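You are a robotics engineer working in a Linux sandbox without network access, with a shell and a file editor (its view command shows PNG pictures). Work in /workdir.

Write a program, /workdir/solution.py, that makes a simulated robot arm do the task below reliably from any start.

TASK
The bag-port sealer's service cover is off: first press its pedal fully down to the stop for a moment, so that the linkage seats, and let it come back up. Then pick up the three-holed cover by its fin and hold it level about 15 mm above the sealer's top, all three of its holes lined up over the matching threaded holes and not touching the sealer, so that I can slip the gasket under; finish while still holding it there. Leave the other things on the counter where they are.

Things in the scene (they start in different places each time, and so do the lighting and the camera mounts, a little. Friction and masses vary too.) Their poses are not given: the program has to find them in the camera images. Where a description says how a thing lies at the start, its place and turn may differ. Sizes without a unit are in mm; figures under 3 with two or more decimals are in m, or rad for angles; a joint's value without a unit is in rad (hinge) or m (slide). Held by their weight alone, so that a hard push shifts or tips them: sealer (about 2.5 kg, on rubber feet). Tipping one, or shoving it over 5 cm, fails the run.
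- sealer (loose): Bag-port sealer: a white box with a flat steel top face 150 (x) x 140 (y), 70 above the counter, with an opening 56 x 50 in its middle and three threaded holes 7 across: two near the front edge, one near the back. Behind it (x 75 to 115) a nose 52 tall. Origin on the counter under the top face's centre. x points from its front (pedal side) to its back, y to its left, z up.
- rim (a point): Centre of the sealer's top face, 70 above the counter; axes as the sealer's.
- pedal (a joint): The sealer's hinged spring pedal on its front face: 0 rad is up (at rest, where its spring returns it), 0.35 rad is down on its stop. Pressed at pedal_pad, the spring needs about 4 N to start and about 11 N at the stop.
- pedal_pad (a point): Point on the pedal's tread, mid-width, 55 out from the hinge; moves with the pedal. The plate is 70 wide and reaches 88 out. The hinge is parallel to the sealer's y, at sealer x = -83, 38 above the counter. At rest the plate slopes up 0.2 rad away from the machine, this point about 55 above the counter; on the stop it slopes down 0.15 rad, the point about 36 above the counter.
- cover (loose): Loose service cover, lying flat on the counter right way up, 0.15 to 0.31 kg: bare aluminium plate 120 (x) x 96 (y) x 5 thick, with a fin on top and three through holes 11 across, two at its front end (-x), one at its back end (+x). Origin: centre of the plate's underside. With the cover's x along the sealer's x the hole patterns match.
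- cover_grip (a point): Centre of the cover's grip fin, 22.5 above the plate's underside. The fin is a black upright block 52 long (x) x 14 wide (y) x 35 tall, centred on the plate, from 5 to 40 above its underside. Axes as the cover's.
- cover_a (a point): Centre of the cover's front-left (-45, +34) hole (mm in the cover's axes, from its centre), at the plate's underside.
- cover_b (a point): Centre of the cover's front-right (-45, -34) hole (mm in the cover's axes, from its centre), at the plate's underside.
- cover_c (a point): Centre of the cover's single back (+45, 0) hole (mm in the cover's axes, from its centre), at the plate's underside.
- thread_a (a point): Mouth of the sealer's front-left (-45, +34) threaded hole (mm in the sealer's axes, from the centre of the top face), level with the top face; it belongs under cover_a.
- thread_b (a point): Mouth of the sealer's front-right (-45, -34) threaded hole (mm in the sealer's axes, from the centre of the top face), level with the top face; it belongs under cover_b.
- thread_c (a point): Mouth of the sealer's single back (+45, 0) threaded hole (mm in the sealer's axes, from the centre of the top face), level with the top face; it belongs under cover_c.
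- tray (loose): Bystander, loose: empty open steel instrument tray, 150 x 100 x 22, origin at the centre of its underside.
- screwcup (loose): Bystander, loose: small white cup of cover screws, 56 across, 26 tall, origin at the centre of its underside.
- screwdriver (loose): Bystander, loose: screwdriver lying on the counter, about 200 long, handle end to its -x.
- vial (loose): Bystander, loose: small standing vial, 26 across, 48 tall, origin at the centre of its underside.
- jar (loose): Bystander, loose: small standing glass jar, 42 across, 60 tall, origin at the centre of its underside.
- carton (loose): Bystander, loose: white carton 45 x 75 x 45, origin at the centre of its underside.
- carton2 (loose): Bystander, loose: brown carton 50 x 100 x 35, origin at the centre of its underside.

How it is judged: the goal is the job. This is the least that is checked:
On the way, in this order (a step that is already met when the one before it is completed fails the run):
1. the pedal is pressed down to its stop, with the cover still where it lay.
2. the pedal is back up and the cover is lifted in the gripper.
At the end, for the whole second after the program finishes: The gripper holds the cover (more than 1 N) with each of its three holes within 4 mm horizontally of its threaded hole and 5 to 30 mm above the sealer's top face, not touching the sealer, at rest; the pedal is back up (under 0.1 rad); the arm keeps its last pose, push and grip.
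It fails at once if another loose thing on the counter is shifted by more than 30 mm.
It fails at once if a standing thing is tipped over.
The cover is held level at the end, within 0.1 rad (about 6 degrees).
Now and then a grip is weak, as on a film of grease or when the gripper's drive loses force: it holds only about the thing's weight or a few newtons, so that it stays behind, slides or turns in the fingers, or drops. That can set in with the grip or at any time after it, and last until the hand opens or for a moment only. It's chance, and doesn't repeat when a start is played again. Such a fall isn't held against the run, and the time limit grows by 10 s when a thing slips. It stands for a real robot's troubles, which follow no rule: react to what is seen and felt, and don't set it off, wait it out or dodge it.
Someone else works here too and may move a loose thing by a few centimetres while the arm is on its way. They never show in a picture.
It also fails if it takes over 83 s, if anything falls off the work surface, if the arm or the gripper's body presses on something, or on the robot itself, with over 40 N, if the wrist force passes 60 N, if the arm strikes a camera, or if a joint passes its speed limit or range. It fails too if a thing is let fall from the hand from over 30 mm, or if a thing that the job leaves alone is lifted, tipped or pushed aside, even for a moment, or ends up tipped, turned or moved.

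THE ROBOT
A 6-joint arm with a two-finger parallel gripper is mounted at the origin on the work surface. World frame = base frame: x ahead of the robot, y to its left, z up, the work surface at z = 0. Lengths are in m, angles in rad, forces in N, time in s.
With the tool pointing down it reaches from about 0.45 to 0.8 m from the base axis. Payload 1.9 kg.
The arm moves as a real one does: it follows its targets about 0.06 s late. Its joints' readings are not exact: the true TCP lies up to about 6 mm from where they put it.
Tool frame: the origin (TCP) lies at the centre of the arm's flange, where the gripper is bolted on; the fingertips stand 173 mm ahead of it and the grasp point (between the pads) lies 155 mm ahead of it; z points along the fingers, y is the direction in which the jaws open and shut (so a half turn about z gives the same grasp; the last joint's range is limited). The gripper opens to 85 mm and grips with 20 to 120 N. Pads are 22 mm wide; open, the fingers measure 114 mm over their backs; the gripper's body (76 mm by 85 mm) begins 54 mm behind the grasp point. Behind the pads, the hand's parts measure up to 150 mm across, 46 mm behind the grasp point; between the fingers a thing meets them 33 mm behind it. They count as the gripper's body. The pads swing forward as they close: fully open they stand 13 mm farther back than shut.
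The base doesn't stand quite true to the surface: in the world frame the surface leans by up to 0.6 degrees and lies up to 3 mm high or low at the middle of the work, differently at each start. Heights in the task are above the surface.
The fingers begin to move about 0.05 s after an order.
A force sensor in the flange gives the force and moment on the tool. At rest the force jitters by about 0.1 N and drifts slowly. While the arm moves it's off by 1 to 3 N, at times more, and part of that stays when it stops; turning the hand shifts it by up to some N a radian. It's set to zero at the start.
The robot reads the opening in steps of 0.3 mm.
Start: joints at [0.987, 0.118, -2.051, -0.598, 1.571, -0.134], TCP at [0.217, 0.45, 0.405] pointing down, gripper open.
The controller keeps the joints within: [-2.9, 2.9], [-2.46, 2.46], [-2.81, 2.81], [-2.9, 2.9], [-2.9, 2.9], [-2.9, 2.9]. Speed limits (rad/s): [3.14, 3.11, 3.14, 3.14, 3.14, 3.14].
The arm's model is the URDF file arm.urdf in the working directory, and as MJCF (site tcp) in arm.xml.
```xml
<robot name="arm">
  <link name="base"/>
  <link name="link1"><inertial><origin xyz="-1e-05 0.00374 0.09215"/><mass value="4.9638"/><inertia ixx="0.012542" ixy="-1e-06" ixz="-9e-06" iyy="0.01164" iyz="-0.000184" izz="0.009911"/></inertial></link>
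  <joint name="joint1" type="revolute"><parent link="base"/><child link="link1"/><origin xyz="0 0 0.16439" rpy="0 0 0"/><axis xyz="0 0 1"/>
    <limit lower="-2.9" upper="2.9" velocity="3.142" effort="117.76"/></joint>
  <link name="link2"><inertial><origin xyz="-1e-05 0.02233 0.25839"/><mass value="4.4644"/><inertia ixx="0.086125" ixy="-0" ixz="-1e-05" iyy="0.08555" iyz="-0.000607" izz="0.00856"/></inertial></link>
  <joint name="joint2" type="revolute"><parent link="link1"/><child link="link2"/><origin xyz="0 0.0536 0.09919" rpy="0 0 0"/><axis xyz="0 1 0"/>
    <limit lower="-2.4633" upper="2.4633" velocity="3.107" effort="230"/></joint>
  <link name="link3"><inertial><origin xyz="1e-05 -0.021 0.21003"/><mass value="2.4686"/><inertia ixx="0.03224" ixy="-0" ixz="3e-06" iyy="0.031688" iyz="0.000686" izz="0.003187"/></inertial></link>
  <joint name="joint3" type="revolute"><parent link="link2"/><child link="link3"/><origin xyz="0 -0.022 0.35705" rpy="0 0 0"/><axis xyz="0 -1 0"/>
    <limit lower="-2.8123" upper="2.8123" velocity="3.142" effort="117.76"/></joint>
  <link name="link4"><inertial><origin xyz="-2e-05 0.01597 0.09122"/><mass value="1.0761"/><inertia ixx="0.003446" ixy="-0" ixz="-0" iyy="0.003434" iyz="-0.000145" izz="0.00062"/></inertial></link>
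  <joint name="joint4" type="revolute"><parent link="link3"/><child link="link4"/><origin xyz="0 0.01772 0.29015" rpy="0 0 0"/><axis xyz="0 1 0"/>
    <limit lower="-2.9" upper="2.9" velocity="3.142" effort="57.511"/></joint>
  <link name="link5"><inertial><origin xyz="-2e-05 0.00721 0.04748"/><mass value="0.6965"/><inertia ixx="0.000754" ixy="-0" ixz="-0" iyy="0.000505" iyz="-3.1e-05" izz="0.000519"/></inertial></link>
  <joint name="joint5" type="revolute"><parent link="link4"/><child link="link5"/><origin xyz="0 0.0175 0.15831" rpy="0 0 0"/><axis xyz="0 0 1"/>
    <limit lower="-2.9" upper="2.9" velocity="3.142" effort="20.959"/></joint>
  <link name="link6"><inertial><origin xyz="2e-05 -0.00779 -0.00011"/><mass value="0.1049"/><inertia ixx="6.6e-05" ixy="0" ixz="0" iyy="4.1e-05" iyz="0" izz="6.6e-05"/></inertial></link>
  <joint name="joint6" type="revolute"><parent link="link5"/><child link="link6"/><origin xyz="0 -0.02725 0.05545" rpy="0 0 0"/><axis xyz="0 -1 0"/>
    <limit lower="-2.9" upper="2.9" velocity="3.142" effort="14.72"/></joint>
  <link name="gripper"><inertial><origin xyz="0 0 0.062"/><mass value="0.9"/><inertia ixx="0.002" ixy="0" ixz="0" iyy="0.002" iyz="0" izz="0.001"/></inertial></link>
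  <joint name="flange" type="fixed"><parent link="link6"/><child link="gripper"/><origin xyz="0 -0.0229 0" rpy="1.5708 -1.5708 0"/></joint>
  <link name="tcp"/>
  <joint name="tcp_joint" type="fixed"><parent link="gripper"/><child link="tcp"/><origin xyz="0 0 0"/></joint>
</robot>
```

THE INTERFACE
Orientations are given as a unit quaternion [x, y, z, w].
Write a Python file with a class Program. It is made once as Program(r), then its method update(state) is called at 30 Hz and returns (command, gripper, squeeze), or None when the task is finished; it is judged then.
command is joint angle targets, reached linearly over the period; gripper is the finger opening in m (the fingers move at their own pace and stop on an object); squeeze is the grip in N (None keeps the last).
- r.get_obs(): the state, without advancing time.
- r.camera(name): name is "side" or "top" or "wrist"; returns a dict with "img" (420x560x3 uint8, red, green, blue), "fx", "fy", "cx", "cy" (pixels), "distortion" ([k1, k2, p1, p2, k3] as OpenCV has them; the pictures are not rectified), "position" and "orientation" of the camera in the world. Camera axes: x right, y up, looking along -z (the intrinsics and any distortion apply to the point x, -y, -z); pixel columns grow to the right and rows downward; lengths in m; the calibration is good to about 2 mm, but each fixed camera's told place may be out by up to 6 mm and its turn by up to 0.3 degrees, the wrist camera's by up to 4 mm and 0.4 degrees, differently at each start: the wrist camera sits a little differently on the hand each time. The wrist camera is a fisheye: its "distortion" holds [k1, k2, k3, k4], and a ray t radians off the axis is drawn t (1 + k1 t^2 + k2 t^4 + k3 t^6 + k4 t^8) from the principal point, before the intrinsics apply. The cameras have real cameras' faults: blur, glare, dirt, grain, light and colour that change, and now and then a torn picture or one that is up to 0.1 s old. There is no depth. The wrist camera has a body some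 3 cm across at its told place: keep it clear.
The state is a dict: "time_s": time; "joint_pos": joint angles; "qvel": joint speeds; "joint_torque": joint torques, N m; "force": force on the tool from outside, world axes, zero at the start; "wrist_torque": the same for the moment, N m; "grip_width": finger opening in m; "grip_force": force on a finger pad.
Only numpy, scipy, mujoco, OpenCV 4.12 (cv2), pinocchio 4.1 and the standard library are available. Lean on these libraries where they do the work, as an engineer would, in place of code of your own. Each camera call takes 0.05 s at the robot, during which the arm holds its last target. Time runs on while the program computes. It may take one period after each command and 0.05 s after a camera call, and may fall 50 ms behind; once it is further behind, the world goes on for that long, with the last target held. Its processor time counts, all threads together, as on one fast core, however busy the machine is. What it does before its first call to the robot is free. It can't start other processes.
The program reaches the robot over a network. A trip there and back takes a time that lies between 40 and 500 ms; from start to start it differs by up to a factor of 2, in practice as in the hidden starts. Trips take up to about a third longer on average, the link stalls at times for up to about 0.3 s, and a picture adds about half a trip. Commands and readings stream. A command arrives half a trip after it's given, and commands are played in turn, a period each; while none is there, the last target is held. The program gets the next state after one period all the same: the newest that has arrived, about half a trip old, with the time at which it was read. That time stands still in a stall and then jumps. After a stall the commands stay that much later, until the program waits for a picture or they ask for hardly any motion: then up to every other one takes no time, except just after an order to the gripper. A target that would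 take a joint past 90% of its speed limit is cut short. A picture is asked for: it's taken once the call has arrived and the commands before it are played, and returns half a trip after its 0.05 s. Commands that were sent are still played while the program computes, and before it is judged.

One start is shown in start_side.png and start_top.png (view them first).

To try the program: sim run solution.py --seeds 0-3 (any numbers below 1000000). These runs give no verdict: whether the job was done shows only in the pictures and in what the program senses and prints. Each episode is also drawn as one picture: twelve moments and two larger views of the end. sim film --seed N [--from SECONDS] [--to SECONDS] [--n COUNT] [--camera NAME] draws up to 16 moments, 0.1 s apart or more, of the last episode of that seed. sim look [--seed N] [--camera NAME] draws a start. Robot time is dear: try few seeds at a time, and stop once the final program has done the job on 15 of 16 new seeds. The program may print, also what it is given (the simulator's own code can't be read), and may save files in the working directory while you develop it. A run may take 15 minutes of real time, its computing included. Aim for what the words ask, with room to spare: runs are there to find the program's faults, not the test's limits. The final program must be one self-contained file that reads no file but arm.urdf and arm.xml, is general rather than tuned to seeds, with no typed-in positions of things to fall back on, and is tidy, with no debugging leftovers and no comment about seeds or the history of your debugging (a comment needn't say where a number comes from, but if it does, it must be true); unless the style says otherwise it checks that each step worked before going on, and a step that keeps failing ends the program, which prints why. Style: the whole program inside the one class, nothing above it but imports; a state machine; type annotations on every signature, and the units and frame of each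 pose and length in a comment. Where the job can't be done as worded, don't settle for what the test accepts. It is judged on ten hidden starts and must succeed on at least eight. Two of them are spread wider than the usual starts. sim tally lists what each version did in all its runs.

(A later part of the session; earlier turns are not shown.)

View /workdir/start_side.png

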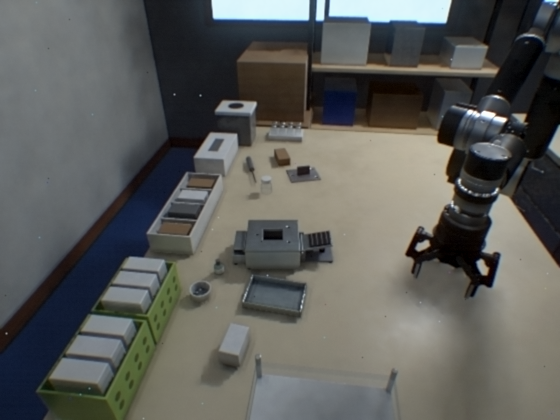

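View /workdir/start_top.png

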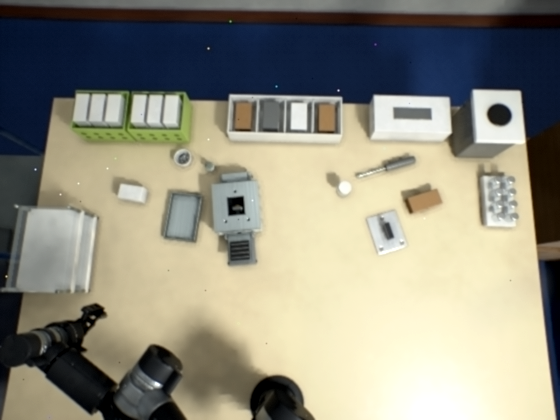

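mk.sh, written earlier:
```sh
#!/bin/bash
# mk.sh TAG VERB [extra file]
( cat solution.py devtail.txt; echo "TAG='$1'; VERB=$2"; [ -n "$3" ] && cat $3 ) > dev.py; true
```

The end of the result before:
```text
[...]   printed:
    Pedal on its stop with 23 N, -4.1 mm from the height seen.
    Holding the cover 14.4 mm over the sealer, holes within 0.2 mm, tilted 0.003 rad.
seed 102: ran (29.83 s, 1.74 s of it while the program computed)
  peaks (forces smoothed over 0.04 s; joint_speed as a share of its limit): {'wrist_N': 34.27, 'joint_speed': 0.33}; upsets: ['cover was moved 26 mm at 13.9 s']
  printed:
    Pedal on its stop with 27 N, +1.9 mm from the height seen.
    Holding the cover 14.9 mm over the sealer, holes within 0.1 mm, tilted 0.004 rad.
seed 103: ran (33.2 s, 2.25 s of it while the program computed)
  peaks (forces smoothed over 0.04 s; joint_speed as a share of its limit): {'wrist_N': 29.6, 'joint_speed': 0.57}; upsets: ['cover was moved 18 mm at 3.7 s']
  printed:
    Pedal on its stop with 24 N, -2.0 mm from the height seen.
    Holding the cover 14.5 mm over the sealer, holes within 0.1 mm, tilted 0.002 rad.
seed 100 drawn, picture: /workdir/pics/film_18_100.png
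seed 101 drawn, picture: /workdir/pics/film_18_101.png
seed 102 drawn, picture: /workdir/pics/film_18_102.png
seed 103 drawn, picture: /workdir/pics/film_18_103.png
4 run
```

```bash
cd /workdir; sim run solution.py --seeds 104-109 | grep -v drawn
```

```text
seed 104: ran (31.62 s, 2.69 s of it while the program computed)
  peaks (forces smoothed over 0.04 s; joint_speed as a share of its limit): {'wrist_N': 30.22, 'joint_speed': 0.57}
  printed:
    Pedal on its stop with 25 N, -3.0 mm from the height seen.
    Holding the cover 14.8 mm over the sealer, holes within 0.1 mm, tilted 0.008 rad.
seed 105: ran (32.56 s, 2.91 s of it while the program computed)
  peaks (forces smoothed over 0.04 s; joint_speed as a share of its limit): {'wrist_N': 31.82, 'joint_speed': 0.41}; upsets: ['cover was moved 29 mm at 16.7 s']
  printed:
    Pedal on its stop with 26 N, -1.7 mm from the height seen.
    Holding the cover 15.1 mm over the sealer, holes within 0.2 mm, tilted 0.005 rad.
seed 106: ran (42.32 s, 2.07 s of it while the program computed)
  peaks (forces smoothed over 0.04 s; joint_speed as a share of its limit): {'wrist_N': 33.6, 'joint_speed': 0.56}
  printed:
    Pedal on its stop with 27 N, -3.6 mm from the height seen.
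    24.6 s: the fin is not gripped firmly; next: inspect_cover
    Holding the cover 14.9 mm over the sealer, holes within 0.3 mm, tilted 0.008 rad.
seed 107: ran (29.91 s, 1.88 s of it while the program computed)
  peaks (forces smoothed over 0.04 s; joint_speed as a share of its limit): {'wrist_N': 35.38, 'joint_speed': 0.38}
  printed:
    Pedal on its stop with 29 N, -0.8 mm from the height seen.
    Holding the cover 14.6 mm over the sealer, holes within 0.2 mm, tilted 0.004 rad.
seed 108: ran (32.36 s, 1.72 s of it while the program computed)
  peaks (forces smoothed over 0.04 s; joint_speed as a share of its limit): {'wrist_N': 36.01, 'joint_speed': 0.57}; upsets: ['cover was moved 27 mm at 15.8 s']
  printed:
    Pedal on its stop with 29 N, -1.5 mm from the height seen.
    Holding the cover 14.9 mm over the sealer, holes within 0.2 mm, tilted 0.002 rad.
seed 109: ran (32.8 s, 2.24 s of it while the program computed)
  peaks (forces smoothed over 0.04 s; joint_speed as a share of its limit): {'wrist_N': 32.01, 'joint_speed': 0.57}
  printed:
    Pedal on its stop with 26 N, -2.9 mm from the height seen.
    Holding the cover 15.0 mm over the sealer, holes within 0.1 mm, tilted 0.001 rad.
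6 run
```

```bash
cd /workdir; sim run solution.py --seeds 110-115 | grep -v drawn; python - <<'E'
import cv2,glob,numpy as np
I=[]
for s in range(100,116):
    im=cv2.imread(glob.glob(f'pics/film_*_{s}.png')[0]); c=im[675:1035,100:560].copy(); cv2.putText(c,str(s),(5,50),0,.9,(0,0,255),2); I.append(c)
cv2.imwrite('m.png',np.vstack([np.hstack(I[i:i+4]) for i in range(0,16,4)]))
E
```

View /workdir/m.png

```text
seed 110: ran (32.75 s, 2.31 s of it while the program computed)
  peaks (forces smoothed over 0.04 s; joint_speed as a share of its limit): {'wrist_N': 28.38, 'joint_speed': 0.57}
  printed:
    Pedal on its stop with 23 N, -5.2 mm from the height seen.
    Holding the cover 14.7 mm over the sealer, holes within 0.3 mm, tilted 0.001 rad.
seed 111: ran (51.37 s, 2.82 s of it while the program computed)
  peaks (forces smoothed over 0.04 s; joint_speed as a share of its limit): {'wrist_N': 29.76, 'joint_speed': 0.57}
  printed:
    Pedal on its stop with 25 N, -2.5 mm from the height seen.
    21.3 s: the fin is not gripped firmly; next: inspect_cover
    35.6 s: the cover has slipped in the fingers; next: set_down
    Holding the cover 15.0 mm over the sealer, holes within 0.4 mm, tilted 0.005 rad.
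seed 112: ran (32.36 s, 2.09 s of it while the program computed)
  peaks (forces smoothed over 0.04 s; joint_speed as a share of its limit): {'wrist_N': 28.61, 'joint_speed': 0.32}
  printed:
    Pedal on its stop with 23 N, -3.2 mm from the height seen.
    Holding the cover 14.7 mm over the sealer, holes within 0.4 mm, tilted 0.003 rad.
seed 113: ran (30.42 s, 1.33 s of it while the program computed)
  peaks (forces smoothed over 0.04 s; joint_speed as a share of its limit): {'wrist_N': 35.54, 'joint_speed': 0.33}
  printed:
    Pedal on its stop with 27 N, -1.7 mm from the height seen.
    Holding the cover 15.0 mm over the sealer, holes within 0.2 mm, tilted 0.005 rad.
seed 114: ran (30.97 s, 1.71 s of it while the program computed)
  peaks (forces smoothed over 0.04 s; joint_speed as a share of its limit): {'wrist_N': 34.42, 'joint_speed': 0.36}
  printed:
    Pedal on its stop with 28 N, -0.8 mm from the height seen.
    Holding the cover 14.7 mm over the sealer, holes within 0.3 mm, tilted 0.001 rad.
seed 115: ran (30.72 s, 2.0 s of it while the program computed)
  peaks (forces smoothed over 0.04 s; joint_speed as a share of its limit): {'wrist_N': 35.87, 'joint_speed': 0.57}
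  printed:
    Pedal on its stop with 29 N, +2.5 mm from the height seen.
    Holding the cover 15.0 mm over the sealer, holes within 0.1 mm, tilted 0.001 rad.
6 run
```

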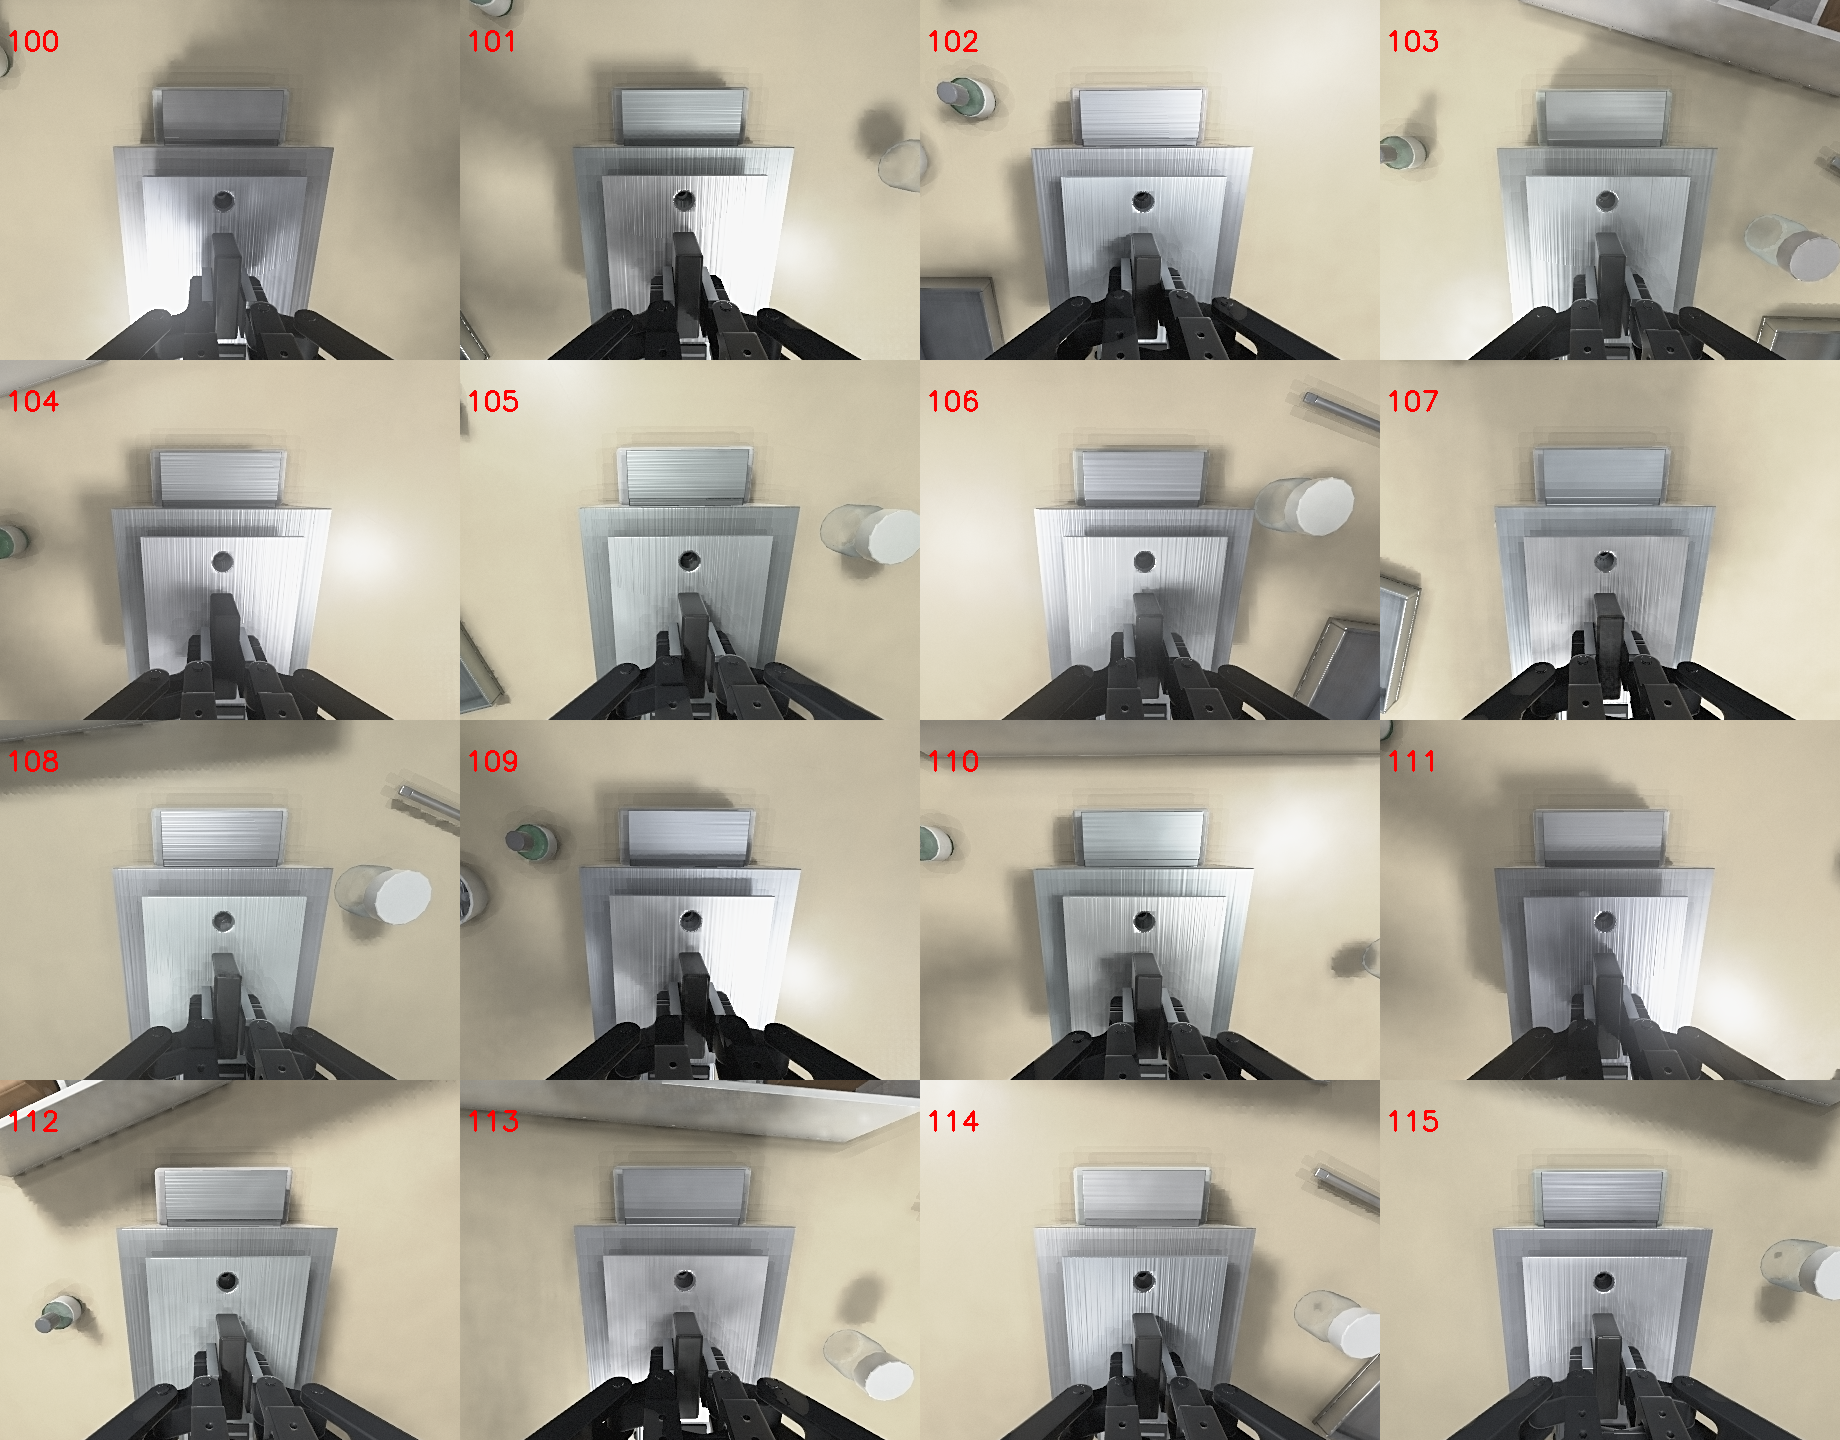

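```bash
cd /workdir; sim film --seed 111 --from 19.5 --to 38 --n 16 --camera wrist; sim film --seed 106 --from 22 --to 26 --n 8 --camera wrist; sim tally; python - <<'E'
import cv2,glob,numpy as np
I=[]
for s in range(100,116):
    f=sorted(glob.glob(f'pics/film_*_{s}.png'),key=lambda f:int(f.split('_')[1]))[0]
    im=cv2.imread(f); a=im[30:215,20:260]; b=im[480:665,920:1160]
    I.append(np.hstack([a,b]))
cv2.imwrite('m.png',np.vstack([np.hstack(I[i:i+4]) for i in range(0,16,4)]))
E
ls -t pics | head -3
```

```text
picture: /workdir/pics/part_0_111.png
picture: /workdir/pics/part_1_106.png
version 1, probe.py: 1 runs, on seeds 0; peak wrist force 0 N, highest fall 0 mm, largest shift of a thing to be left alone 0 mm
version 2, probe2.py: 1 runs, on seeds 0; peak wrist force 3 N, highest fall 0 mm, largest shift of a thing to be left alone 0 mm
version 3, dev.py: 1 runs, on seeds 0; peak wrist force 35 N, highest fall 0 mm, largest shift of a thing to be left alone 0 mm
version 4, dev.py: 4 runs, on seeds 1-4; peak wrist force 35 N, highest fall 0 mm, largest shift of a thing to be left alone 0 mm
version 5, dev.py: 2 runs, on seeds 5-6; peak wrist force 37 N, highest fall 0 mm, largest shift of a thing to be left alone 0 mm
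version 6, dev.py: 1 runs, on seeds 7; peak wrist force 37 N, highest fall 73 mm, largest shift of a thing to be left alone 0 mm
version 7, dev.py: 2 runs, on seeds 8-9; peak wrist force 37 N, highest fall 30 mm, largest shift of a thing to be left alone 0 mm
version 8, dev.py: 2 runs, on seeds 10-11; peak wrist force 40 N, highest fall 26 mm, largest shift of a thing to be left alone 0 mm
version 9, solution.py as it stands: 16 runs, on seeds 100-115; peak wrist force 36 N, highest fall 0 mm, largest shift of a thing to be left alone 0 mm
part_1_106.png
part_0_111.png
film_30_115.png
```

View /workdir/pics/part_0_111.png

View /workdir/pics/part_1_106.png

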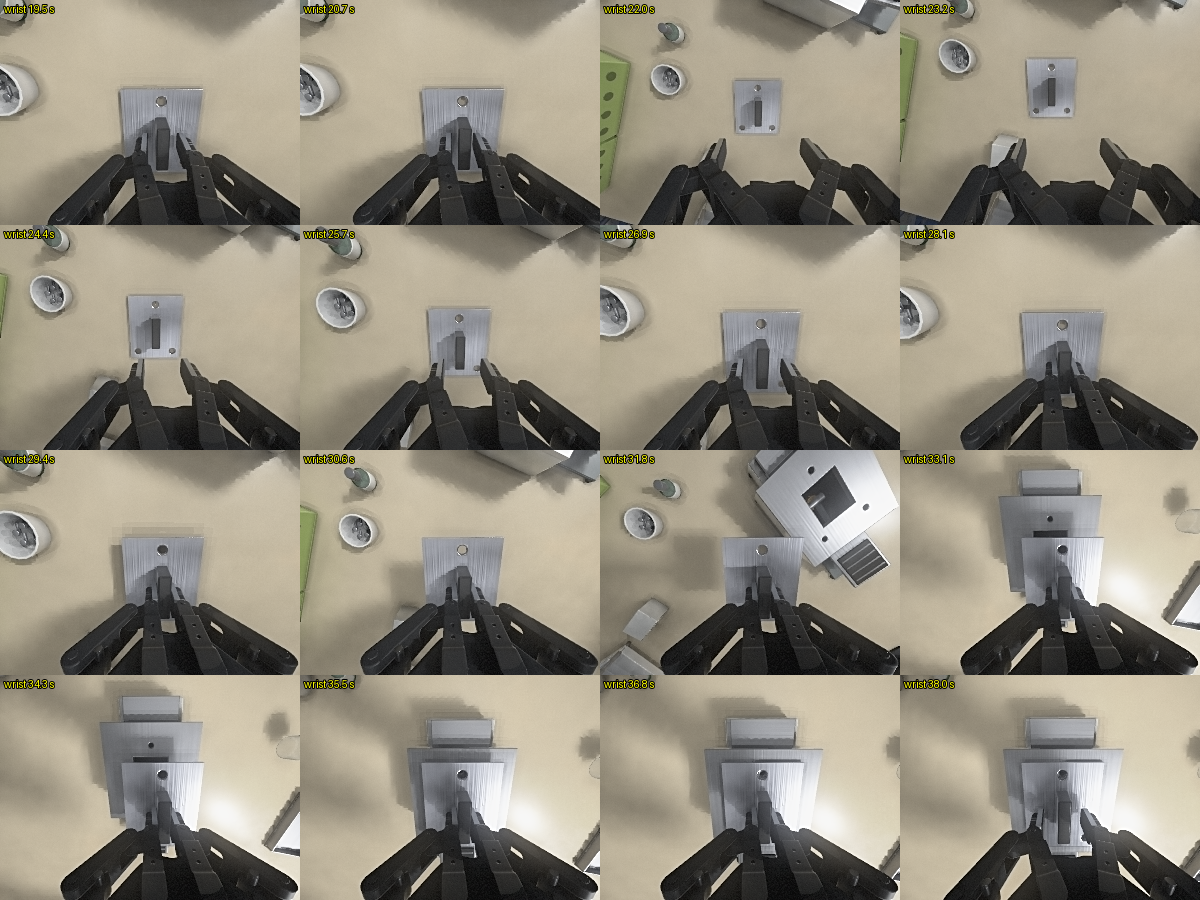

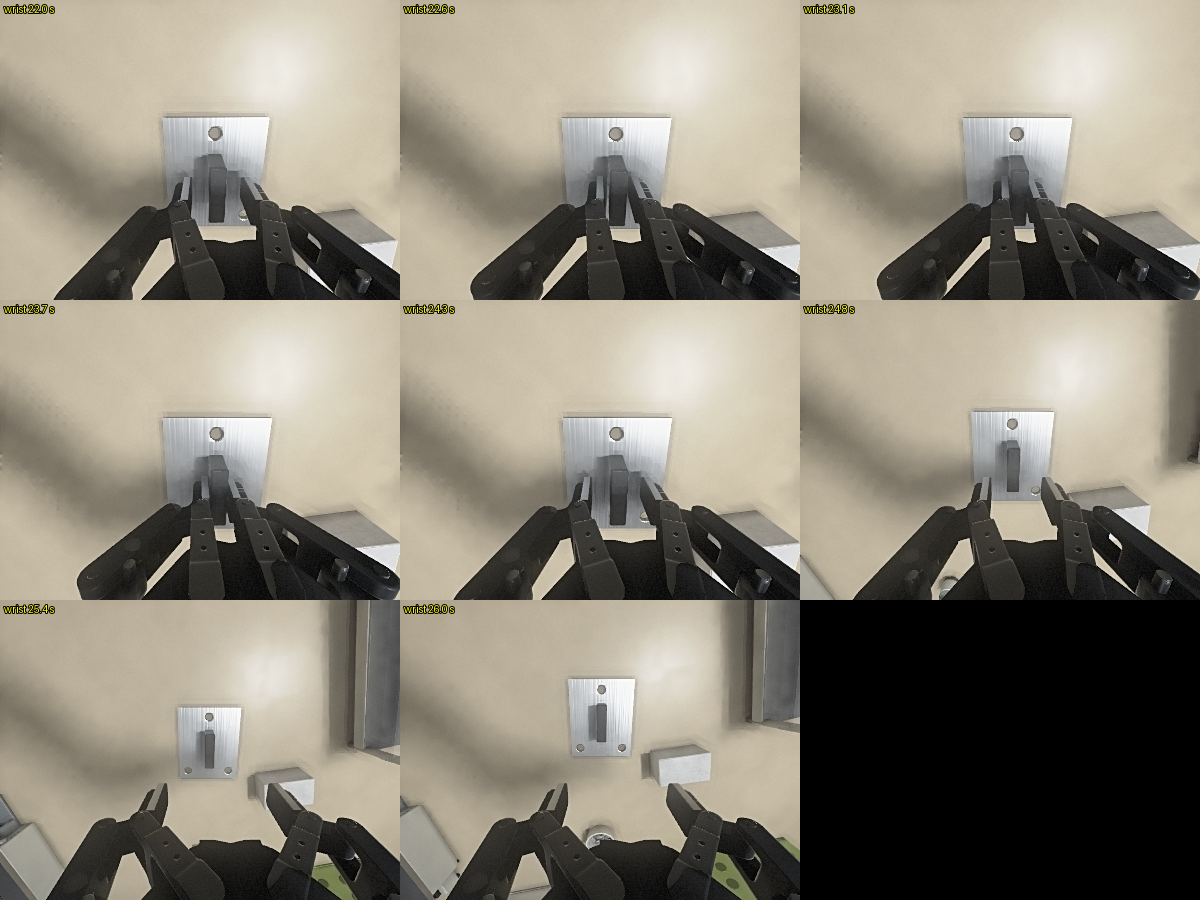

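```bash
cd /workdir; sim film --seed 111 --from 33.2 --to 35.8 --n 2 --camera wrist; python - <<'E'
import cv2,glob,numpy as np
im=cv2.imread('pics/part_2_111.png'); print(im.shape); cv2.imwrite('m.png',cv2.resize(im,None,fx=1.6,fy=1.6,interpolation=cv2.INTER_CUBIC))
E
mkdir -p dev_files; mv *.txt d dev.py ed.py k.py mk.sh old_solution.py pl.py probe*.py r.py show.py t[0-3].py v0.py dev_files/; rm -rf __pycache__; ls; grep -n -i "seed\|DBG\|debug" solution.py
```

View /workdir/m.png

```text
picture: /workdir/pics/part_2_111.png
(450, 1200, 3)
arm.urdf
arm.xml
dev_files
m.png
pics
solution.py
start_side.png
start_top.png
527:    def solve(self, goal: NDArray, seed: NDArray) -> NDArray:
528:        """Joint angles (rad) near the seed that put the hand at a world pose (m)."""
532:                         1e-3 * (joints - seed)]
534:        return least_squares(errors, seed, method="lm", xtol=1e-5, max_nfev=200).x
544:        seed = first.copy()
545:        seed[0] += np.arctan2(goal[1, 3], goal[0, 3]) - np.arctan2(start[1, 3], start[0, 3])
546:        seed[5] = seed[0] - self.yaw_of(goal)
547:        last = self.solve(goal, seed)
```

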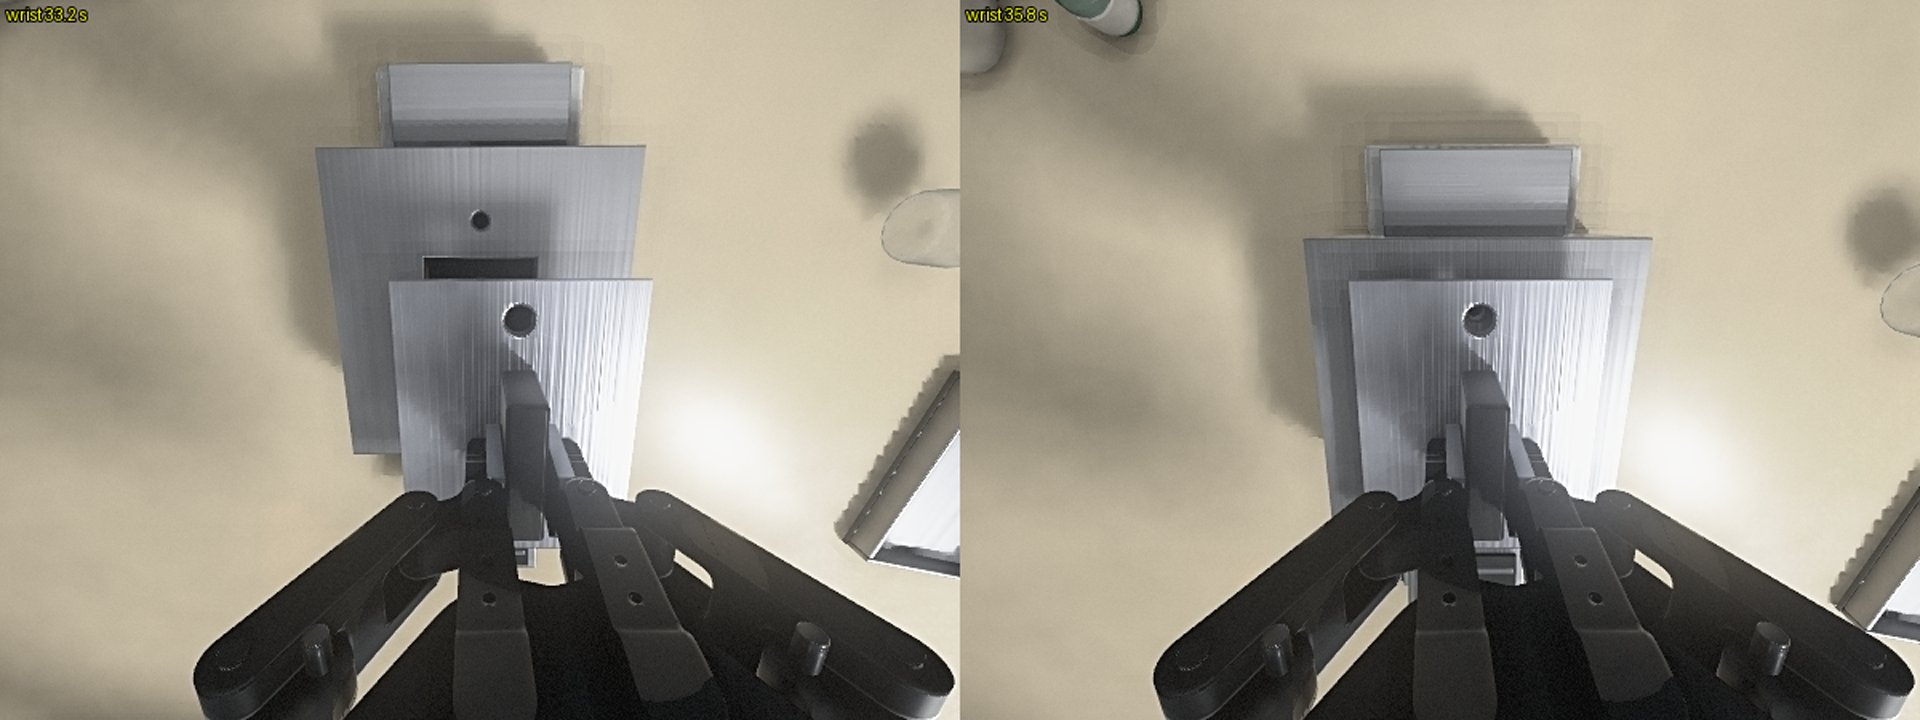

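```bash
cd /workdir; rm m.png; sim tally | tail -1
```

```text
version 9, solution.py as it stands: 16 runs, on seeds 100-115; peak wrist force 36 N, highest fall 0 mm, largest shift of a thing to be left alone 0 mm
```

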